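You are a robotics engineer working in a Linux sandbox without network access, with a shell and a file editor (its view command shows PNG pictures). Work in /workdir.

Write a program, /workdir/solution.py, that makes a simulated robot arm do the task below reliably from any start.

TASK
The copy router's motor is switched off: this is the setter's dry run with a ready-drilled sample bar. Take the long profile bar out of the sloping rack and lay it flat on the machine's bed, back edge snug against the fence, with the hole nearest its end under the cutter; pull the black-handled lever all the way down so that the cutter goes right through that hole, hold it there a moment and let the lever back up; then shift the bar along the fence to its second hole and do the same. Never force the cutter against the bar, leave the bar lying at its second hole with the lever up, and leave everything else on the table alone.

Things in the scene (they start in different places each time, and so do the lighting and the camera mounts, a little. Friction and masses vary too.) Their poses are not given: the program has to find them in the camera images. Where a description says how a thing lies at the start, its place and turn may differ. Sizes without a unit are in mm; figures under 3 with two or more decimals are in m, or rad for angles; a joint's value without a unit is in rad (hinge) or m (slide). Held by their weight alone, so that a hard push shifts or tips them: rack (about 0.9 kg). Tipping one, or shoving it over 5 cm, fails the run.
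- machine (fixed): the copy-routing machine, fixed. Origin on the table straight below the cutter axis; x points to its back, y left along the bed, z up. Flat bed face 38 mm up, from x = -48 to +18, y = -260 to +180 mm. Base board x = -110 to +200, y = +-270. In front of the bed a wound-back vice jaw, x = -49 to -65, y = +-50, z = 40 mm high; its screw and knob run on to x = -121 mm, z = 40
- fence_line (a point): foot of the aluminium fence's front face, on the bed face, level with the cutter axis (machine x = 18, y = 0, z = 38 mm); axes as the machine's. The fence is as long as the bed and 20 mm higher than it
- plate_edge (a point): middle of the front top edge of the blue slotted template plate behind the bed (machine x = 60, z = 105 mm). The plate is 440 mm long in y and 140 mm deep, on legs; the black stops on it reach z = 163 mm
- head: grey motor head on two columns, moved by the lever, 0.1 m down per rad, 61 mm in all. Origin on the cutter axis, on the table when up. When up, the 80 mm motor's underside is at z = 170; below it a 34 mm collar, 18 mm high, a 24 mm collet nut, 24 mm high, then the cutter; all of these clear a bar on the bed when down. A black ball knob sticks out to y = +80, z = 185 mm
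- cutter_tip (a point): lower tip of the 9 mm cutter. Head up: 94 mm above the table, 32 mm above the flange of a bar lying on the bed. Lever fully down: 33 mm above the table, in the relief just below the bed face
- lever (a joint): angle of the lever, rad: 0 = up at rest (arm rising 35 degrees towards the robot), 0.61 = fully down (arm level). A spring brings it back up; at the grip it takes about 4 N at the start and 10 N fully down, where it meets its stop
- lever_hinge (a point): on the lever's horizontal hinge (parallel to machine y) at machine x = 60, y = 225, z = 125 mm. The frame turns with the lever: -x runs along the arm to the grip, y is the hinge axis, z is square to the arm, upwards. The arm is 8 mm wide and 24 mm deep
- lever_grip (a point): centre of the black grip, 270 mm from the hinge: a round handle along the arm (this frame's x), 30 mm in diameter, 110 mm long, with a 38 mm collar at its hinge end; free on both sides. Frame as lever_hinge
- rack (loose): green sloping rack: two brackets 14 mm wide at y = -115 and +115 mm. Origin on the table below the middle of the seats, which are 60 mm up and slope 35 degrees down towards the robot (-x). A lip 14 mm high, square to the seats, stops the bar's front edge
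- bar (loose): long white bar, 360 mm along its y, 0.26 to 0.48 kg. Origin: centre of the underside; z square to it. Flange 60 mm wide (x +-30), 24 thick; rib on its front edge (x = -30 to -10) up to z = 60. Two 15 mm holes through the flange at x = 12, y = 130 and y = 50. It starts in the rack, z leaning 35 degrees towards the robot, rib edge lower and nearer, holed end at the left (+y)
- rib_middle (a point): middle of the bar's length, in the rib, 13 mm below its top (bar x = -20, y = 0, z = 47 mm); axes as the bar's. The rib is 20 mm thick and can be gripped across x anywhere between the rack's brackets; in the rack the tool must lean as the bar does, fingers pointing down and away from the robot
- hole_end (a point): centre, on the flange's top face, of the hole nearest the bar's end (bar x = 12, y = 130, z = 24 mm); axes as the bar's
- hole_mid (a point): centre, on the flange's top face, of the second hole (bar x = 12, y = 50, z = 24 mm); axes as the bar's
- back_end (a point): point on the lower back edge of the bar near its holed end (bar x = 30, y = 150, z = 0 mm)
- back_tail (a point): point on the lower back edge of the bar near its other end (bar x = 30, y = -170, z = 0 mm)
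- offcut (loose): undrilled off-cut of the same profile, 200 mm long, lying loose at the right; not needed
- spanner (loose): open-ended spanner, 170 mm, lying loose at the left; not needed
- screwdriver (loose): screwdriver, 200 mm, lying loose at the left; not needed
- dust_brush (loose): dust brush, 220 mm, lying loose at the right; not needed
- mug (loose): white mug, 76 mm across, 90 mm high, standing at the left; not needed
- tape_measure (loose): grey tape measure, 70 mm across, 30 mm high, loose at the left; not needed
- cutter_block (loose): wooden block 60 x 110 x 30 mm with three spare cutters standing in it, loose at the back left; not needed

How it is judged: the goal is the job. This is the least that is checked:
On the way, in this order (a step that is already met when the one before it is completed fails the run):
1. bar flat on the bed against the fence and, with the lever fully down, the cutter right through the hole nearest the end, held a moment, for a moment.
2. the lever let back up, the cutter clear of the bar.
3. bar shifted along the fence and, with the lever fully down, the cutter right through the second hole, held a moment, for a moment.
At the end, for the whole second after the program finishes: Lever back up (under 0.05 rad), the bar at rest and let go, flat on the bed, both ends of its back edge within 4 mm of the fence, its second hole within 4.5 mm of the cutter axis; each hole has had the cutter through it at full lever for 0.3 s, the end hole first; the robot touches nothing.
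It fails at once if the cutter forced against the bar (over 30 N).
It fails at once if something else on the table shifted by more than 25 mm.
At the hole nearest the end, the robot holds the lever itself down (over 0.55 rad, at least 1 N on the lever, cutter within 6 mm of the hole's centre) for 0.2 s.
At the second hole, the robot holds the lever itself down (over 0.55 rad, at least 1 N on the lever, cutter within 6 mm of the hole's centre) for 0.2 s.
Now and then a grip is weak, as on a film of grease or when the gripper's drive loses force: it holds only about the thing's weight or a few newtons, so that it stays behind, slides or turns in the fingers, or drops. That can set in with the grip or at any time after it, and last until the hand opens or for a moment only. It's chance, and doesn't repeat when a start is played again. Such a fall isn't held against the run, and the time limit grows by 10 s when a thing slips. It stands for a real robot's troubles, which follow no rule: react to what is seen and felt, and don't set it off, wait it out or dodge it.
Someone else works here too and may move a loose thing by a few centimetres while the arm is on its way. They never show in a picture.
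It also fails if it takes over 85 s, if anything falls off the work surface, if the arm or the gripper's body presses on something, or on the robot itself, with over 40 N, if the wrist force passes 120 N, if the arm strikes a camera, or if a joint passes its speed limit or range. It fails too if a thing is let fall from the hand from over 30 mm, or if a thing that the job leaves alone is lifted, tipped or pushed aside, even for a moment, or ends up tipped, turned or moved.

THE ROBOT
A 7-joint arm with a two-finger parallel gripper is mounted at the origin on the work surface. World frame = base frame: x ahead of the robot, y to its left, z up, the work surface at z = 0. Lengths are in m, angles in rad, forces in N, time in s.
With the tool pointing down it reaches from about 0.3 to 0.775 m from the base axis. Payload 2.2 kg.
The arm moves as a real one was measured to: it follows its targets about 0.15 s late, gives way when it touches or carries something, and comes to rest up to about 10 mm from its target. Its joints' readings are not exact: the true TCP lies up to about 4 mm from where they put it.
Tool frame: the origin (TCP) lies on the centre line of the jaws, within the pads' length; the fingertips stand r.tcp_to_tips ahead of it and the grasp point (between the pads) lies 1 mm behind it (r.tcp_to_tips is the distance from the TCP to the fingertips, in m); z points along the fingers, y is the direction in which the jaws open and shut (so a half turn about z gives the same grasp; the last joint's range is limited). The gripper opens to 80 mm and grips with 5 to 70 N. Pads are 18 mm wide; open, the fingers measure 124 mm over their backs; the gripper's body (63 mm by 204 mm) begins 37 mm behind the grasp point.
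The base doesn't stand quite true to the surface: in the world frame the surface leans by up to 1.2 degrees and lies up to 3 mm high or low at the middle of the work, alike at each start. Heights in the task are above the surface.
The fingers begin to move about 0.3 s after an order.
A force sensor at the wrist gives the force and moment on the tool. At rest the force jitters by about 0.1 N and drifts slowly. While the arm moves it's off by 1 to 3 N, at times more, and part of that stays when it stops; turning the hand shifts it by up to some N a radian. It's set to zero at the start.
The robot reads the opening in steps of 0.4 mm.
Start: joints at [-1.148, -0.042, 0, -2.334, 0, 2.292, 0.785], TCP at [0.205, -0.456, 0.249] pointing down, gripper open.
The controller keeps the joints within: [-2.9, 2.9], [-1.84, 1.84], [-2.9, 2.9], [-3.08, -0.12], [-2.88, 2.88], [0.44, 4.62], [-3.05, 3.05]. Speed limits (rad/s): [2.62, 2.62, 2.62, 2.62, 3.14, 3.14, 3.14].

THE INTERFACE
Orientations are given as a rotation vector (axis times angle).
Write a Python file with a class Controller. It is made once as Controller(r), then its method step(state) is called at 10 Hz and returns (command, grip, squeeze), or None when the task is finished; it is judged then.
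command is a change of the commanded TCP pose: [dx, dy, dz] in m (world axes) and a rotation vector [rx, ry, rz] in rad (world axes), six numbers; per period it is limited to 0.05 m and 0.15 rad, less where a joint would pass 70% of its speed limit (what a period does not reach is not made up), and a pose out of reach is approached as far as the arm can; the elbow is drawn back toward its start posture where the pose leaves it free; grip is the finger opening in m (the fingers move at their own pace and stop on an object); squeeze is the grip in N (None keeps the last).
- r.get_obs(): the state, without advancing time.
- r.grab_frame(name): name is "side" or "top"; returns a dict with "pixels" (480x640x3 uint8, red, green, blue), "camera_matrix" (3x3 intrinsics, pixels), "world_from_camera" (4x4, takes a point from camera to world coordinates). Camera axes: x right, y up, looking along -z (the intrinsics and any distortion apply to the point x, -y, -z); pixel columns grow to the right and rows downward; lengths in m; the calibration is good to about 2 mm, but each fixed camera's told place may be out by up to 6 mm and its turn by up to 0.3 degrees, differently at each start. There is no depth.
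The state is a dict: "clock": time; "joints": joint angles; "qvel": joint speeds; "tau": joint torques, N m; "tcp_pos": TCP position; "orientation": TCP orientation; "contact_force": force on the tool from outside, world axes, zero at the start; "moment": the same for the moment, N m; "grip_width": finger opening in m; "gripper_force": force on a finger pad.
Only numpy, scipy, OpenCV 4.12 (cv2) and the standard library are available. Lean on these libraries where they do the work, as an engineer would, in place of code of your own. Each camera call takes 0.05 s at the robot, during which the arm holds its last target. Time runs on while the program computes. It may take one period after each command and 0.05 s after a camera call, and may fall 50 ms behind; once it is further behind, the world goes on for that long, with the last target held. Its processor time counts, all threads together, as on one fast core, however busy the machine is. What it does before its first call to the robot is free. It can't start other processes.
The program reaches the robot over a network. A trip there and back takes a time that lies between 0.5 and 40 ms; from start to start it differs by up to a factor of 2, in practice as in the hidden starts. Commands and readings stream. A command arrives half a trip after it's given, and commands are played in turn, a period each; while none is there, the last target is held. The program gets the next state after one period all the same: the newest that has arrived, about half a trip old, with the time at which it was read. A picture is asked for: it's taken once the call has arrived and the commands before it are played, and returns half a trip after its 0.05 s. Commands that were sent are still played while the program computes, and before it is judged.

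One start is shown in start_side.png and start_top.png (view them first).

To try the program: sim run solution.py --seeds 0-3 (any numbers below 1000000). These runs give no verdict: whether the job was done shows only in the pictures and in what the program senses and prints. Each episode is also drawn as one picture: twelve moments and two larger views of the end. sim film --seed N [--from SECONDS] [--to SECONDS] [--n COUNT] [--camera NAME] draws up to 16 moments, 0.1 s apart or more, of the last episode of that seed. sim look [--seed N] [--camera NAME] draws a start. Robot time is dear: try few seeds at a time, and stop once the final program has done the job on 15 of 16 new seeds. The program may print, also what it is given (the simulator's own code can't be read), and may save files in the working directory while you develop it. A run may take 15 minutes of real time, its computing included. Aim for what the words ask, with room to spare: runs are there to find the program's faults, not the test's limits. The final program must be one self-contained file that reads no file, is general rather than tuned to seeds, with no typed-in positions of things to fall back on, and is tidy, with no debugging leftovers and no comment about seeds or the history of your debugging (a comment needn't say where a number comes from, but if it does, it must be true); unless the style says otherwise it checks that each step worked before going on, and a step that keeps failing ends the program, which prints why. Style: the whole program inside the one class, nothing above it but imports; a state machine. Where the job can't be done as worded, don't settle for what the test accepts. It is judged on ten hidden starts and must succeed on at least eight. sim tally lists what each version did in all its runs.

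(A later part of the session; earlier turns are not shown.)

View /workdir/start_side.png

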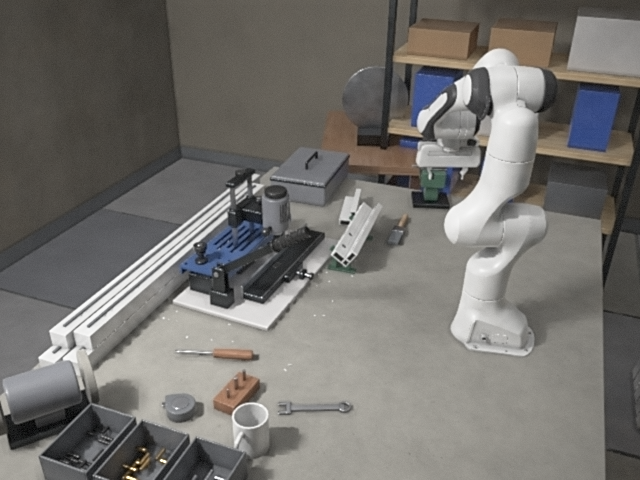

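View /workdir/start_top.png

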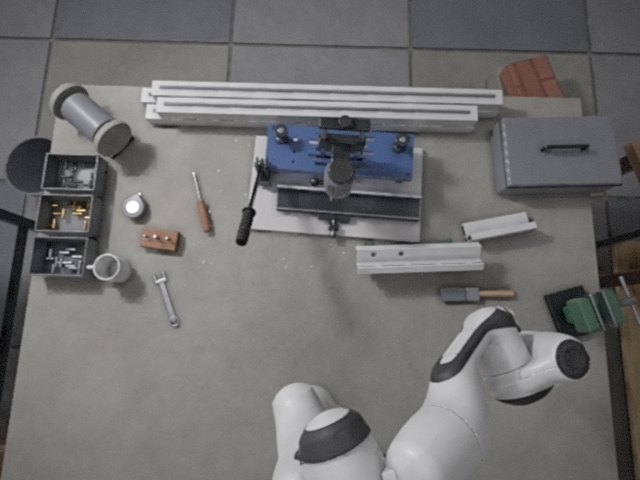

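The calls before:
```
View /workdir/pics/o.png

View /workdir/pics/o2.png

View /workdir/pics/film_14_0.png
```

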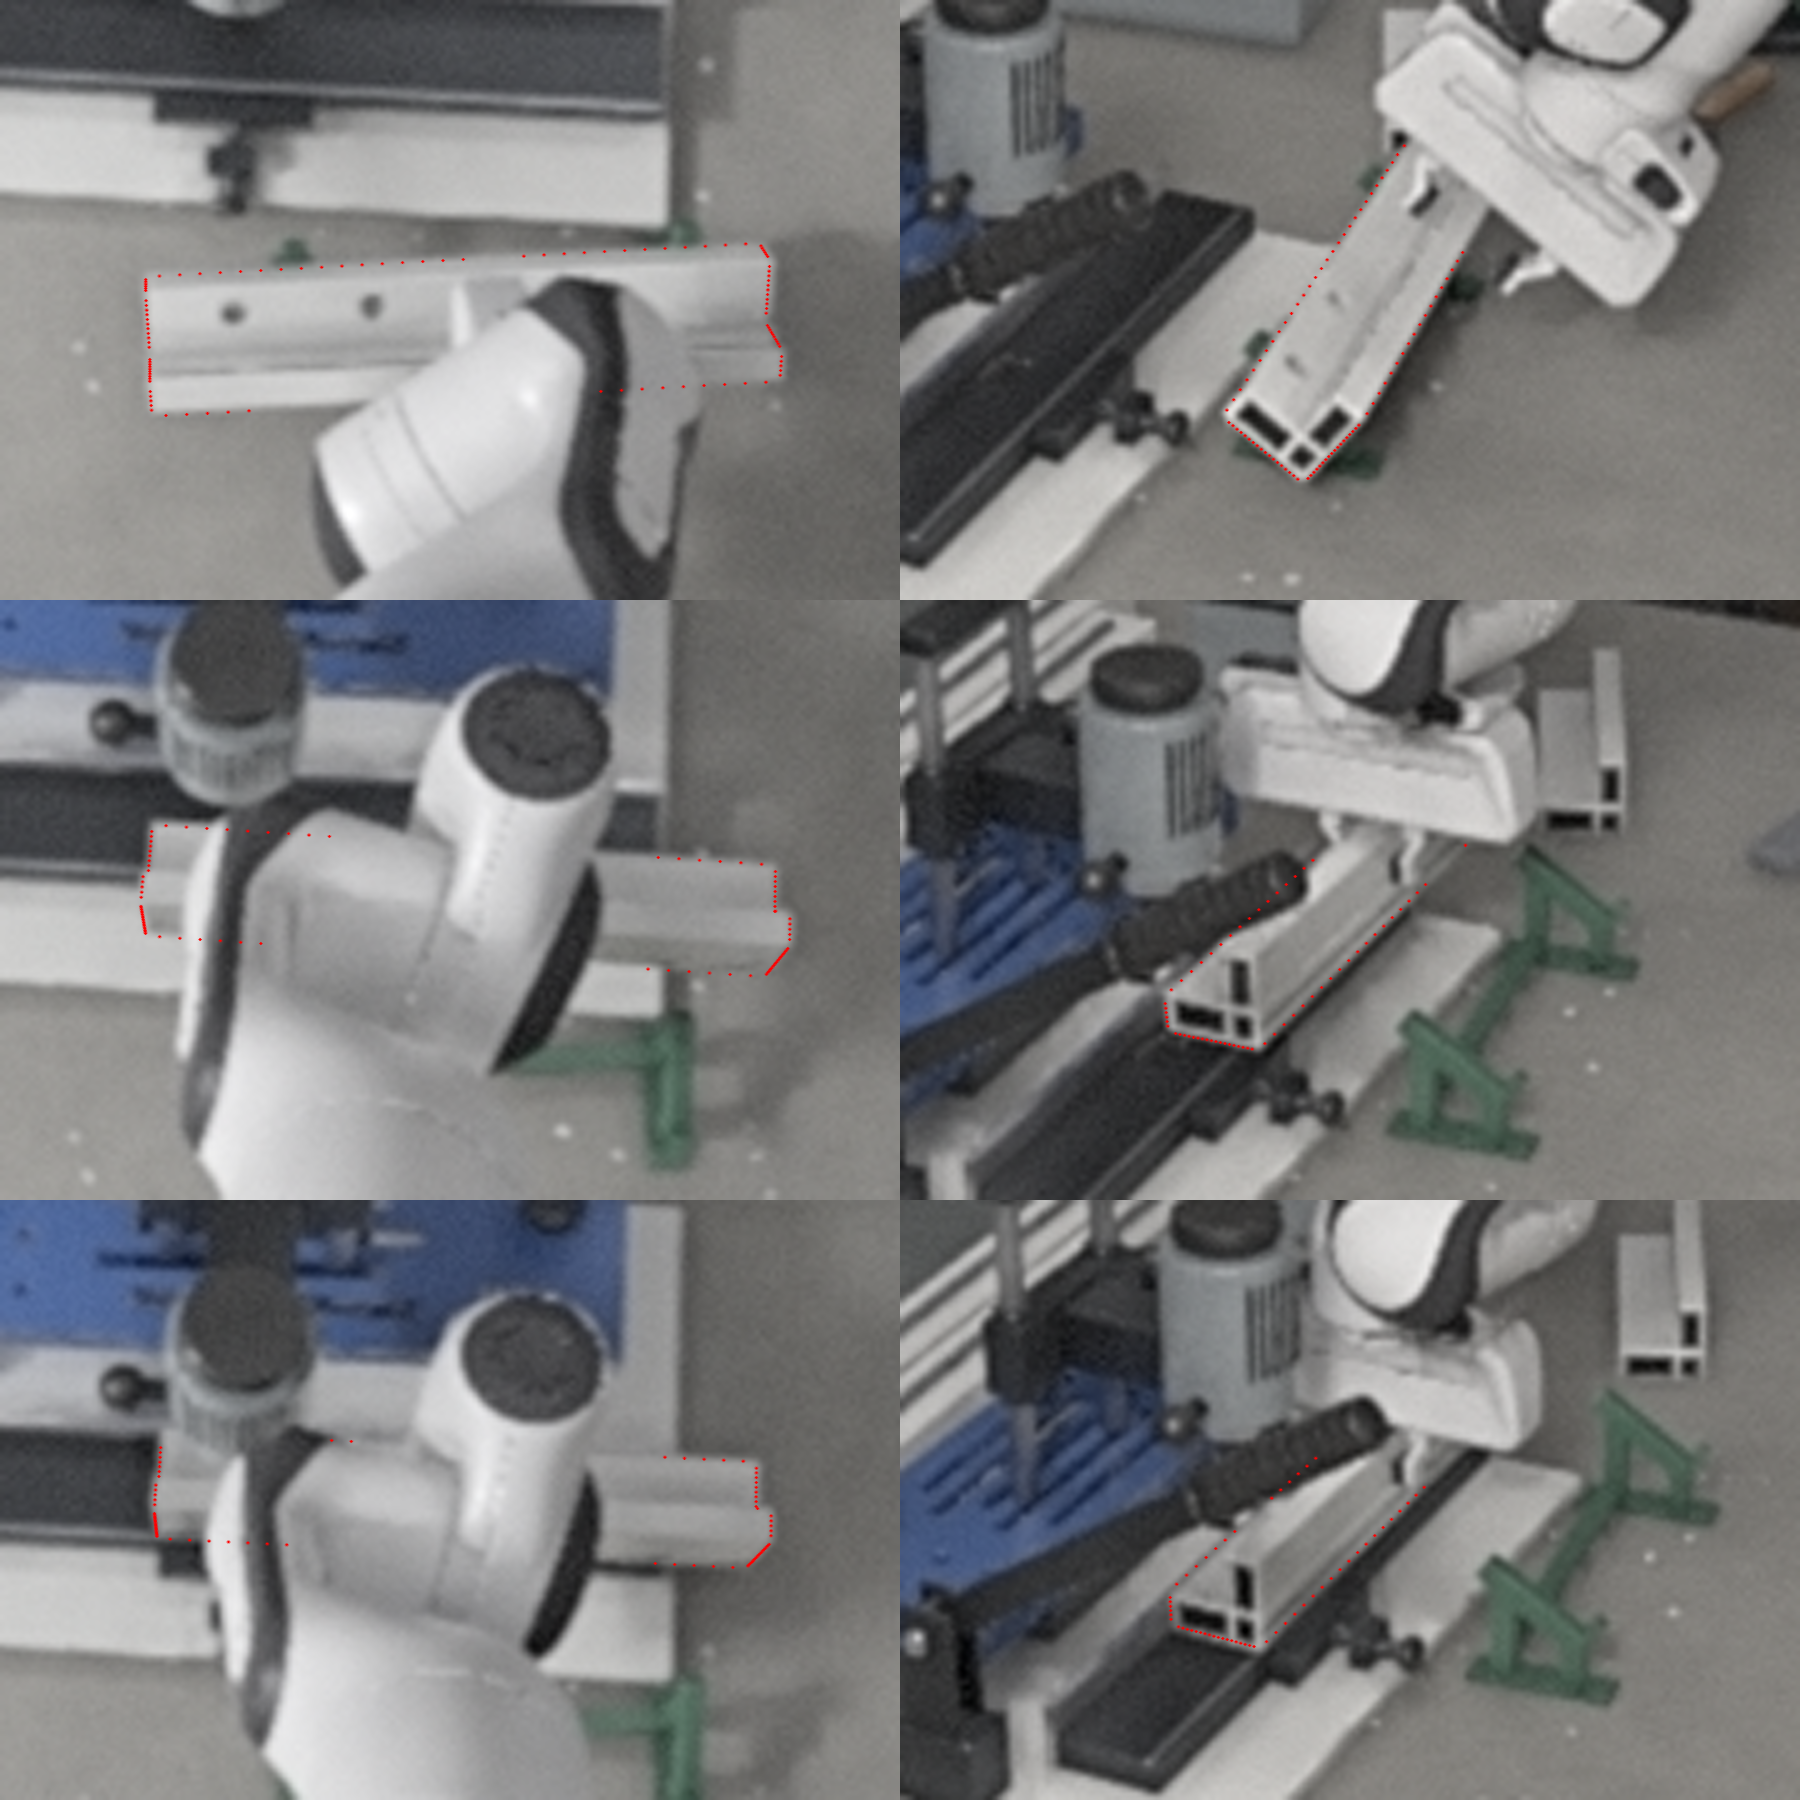

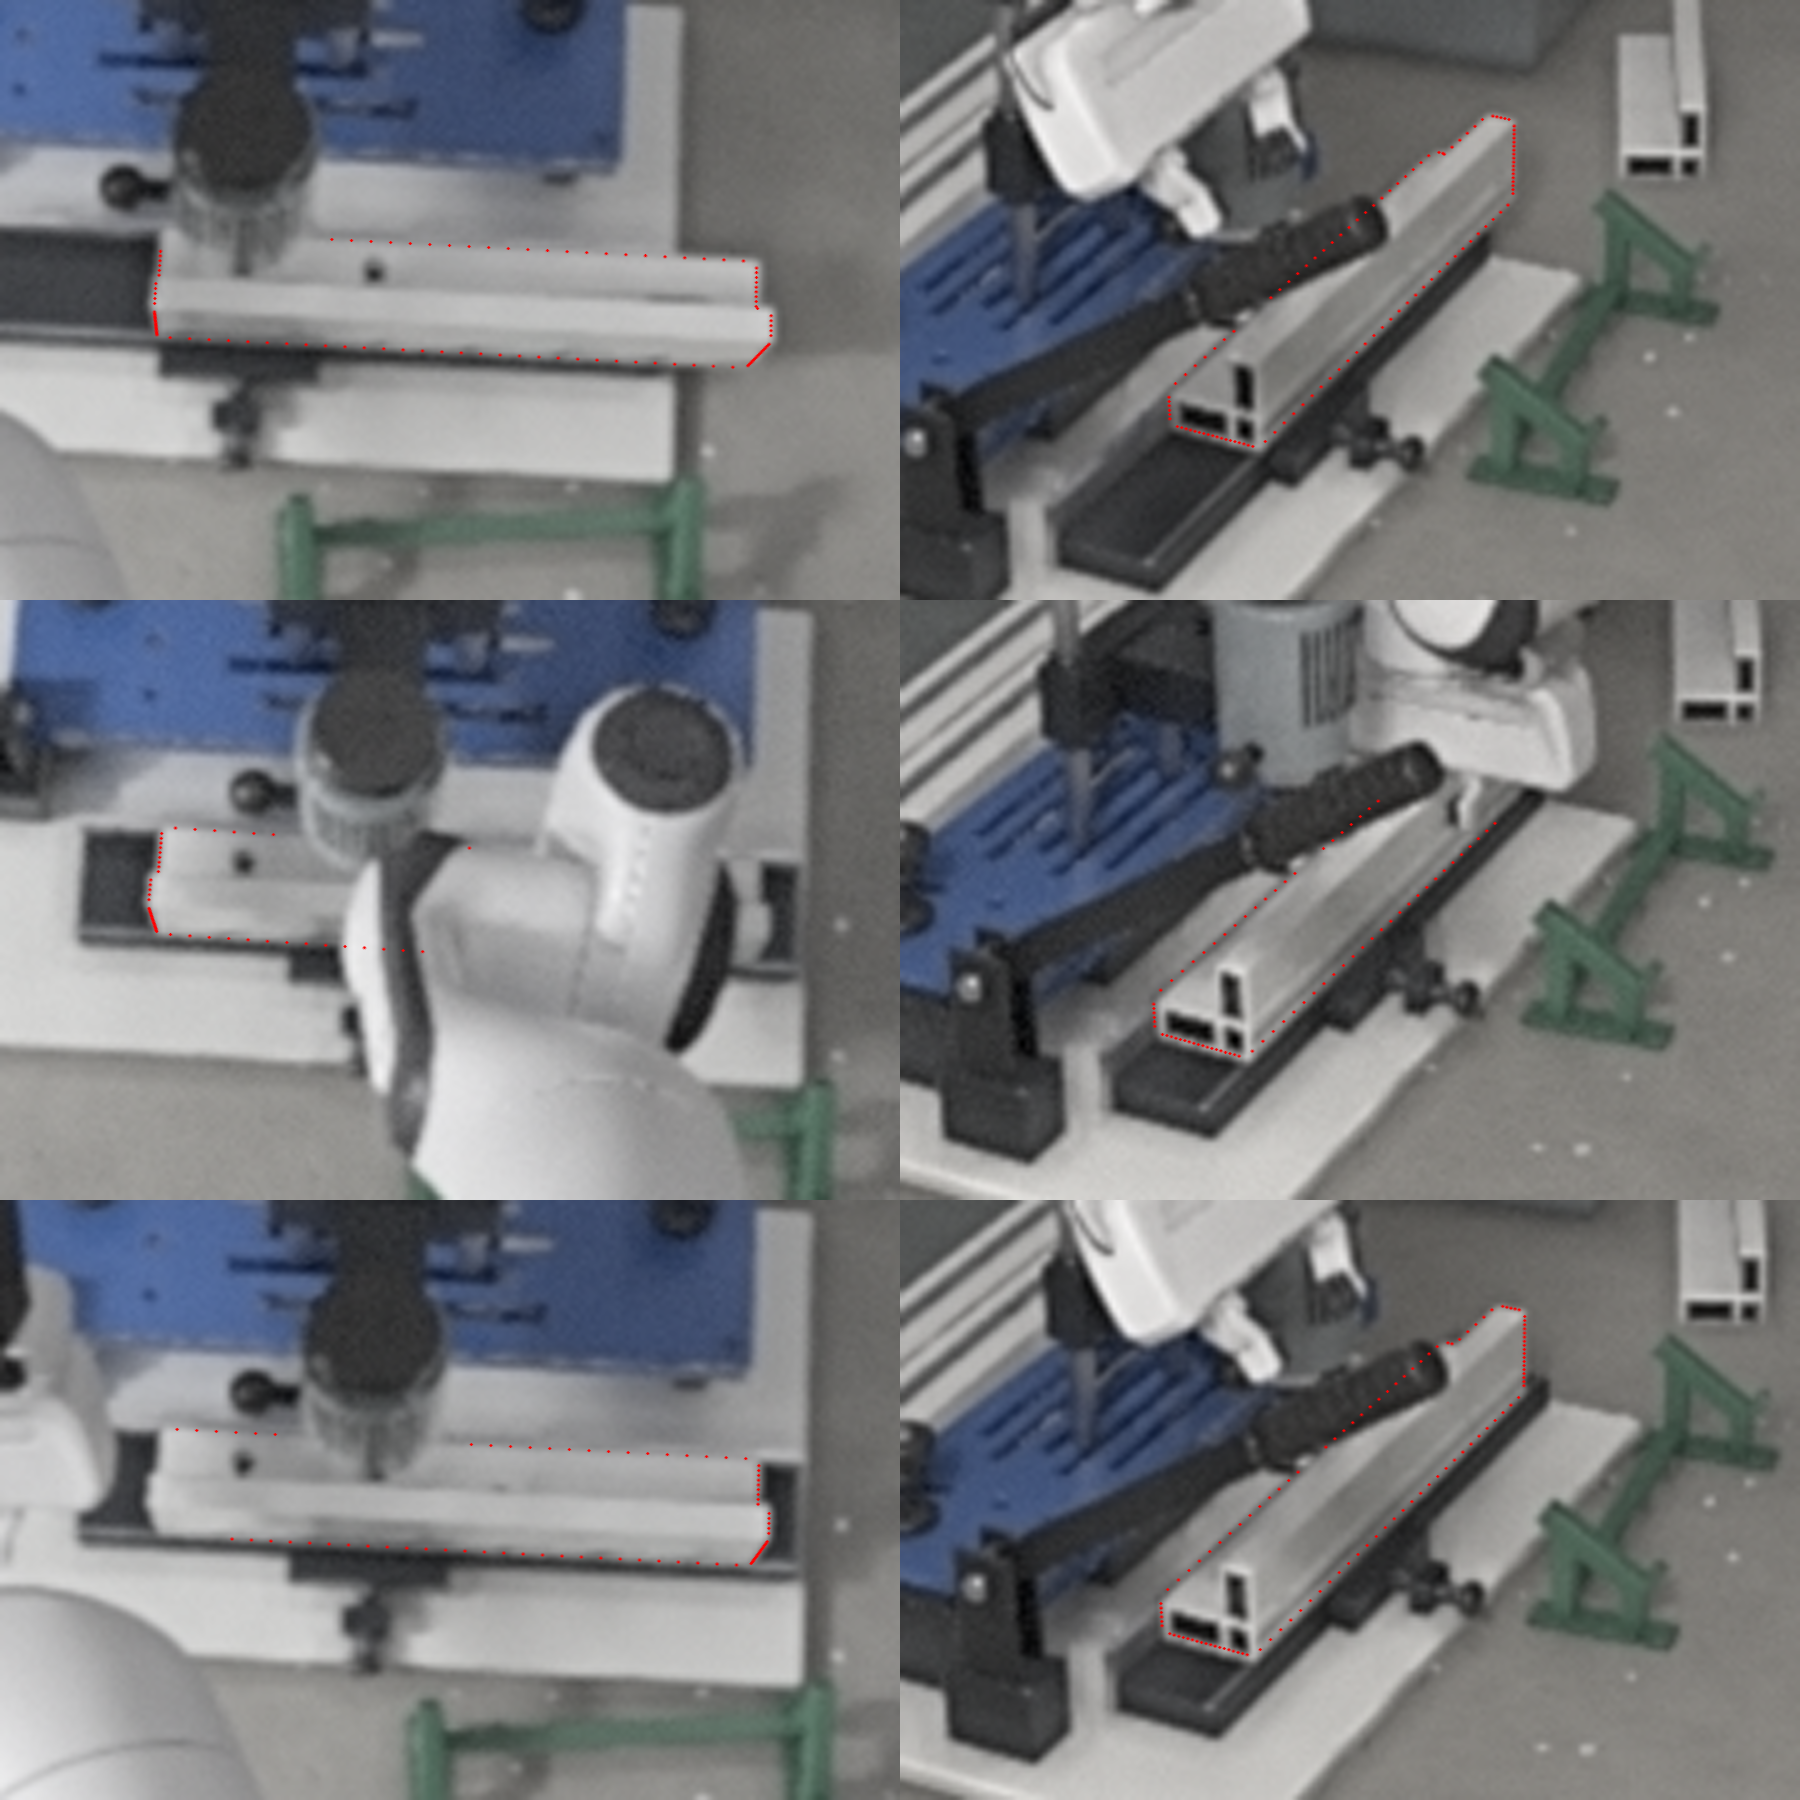

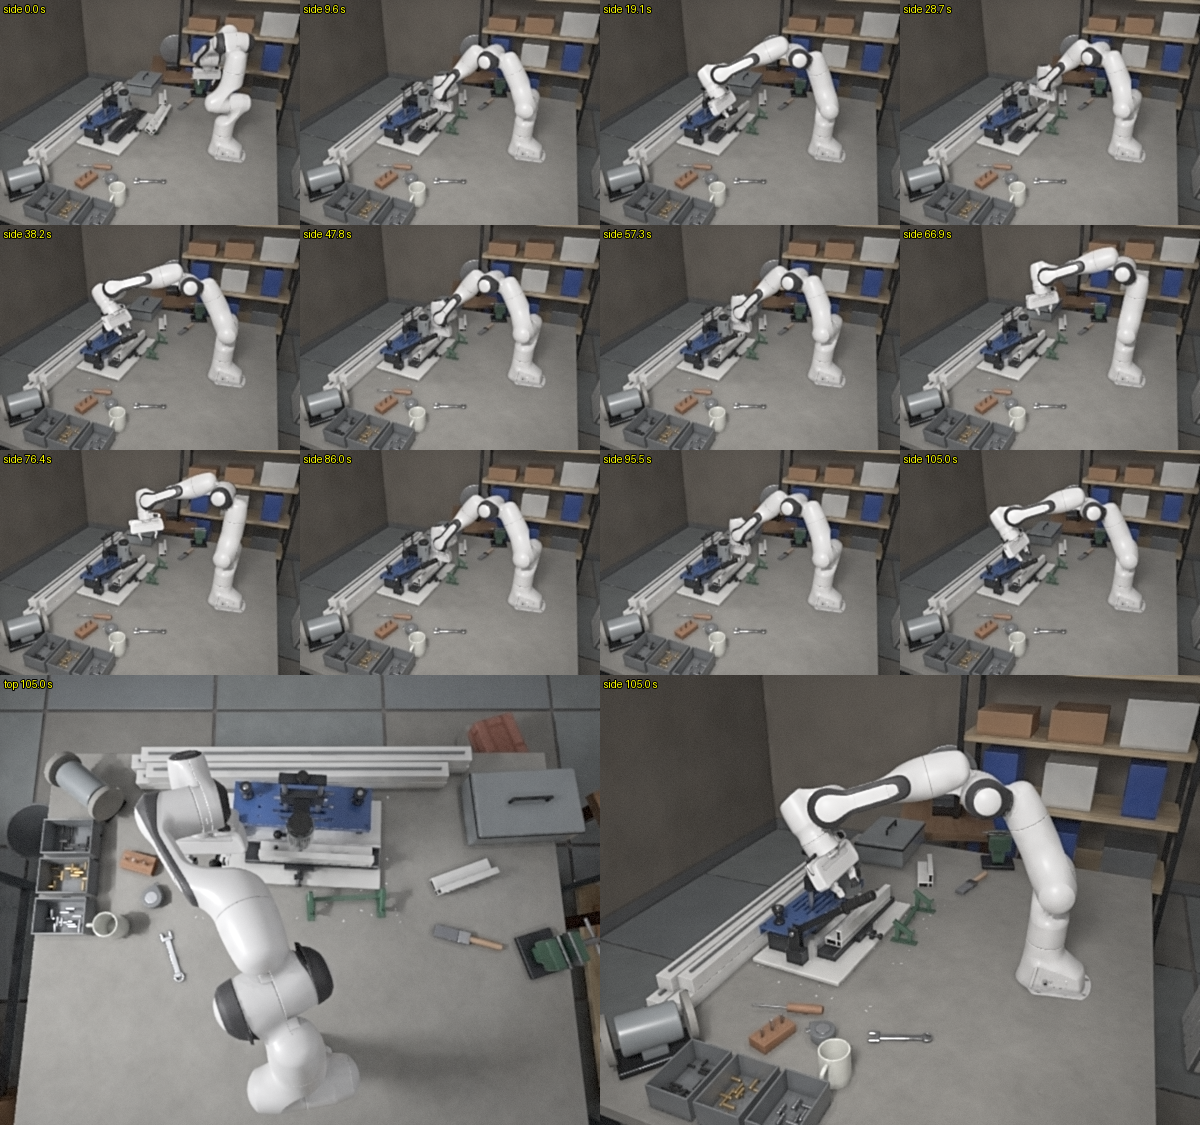

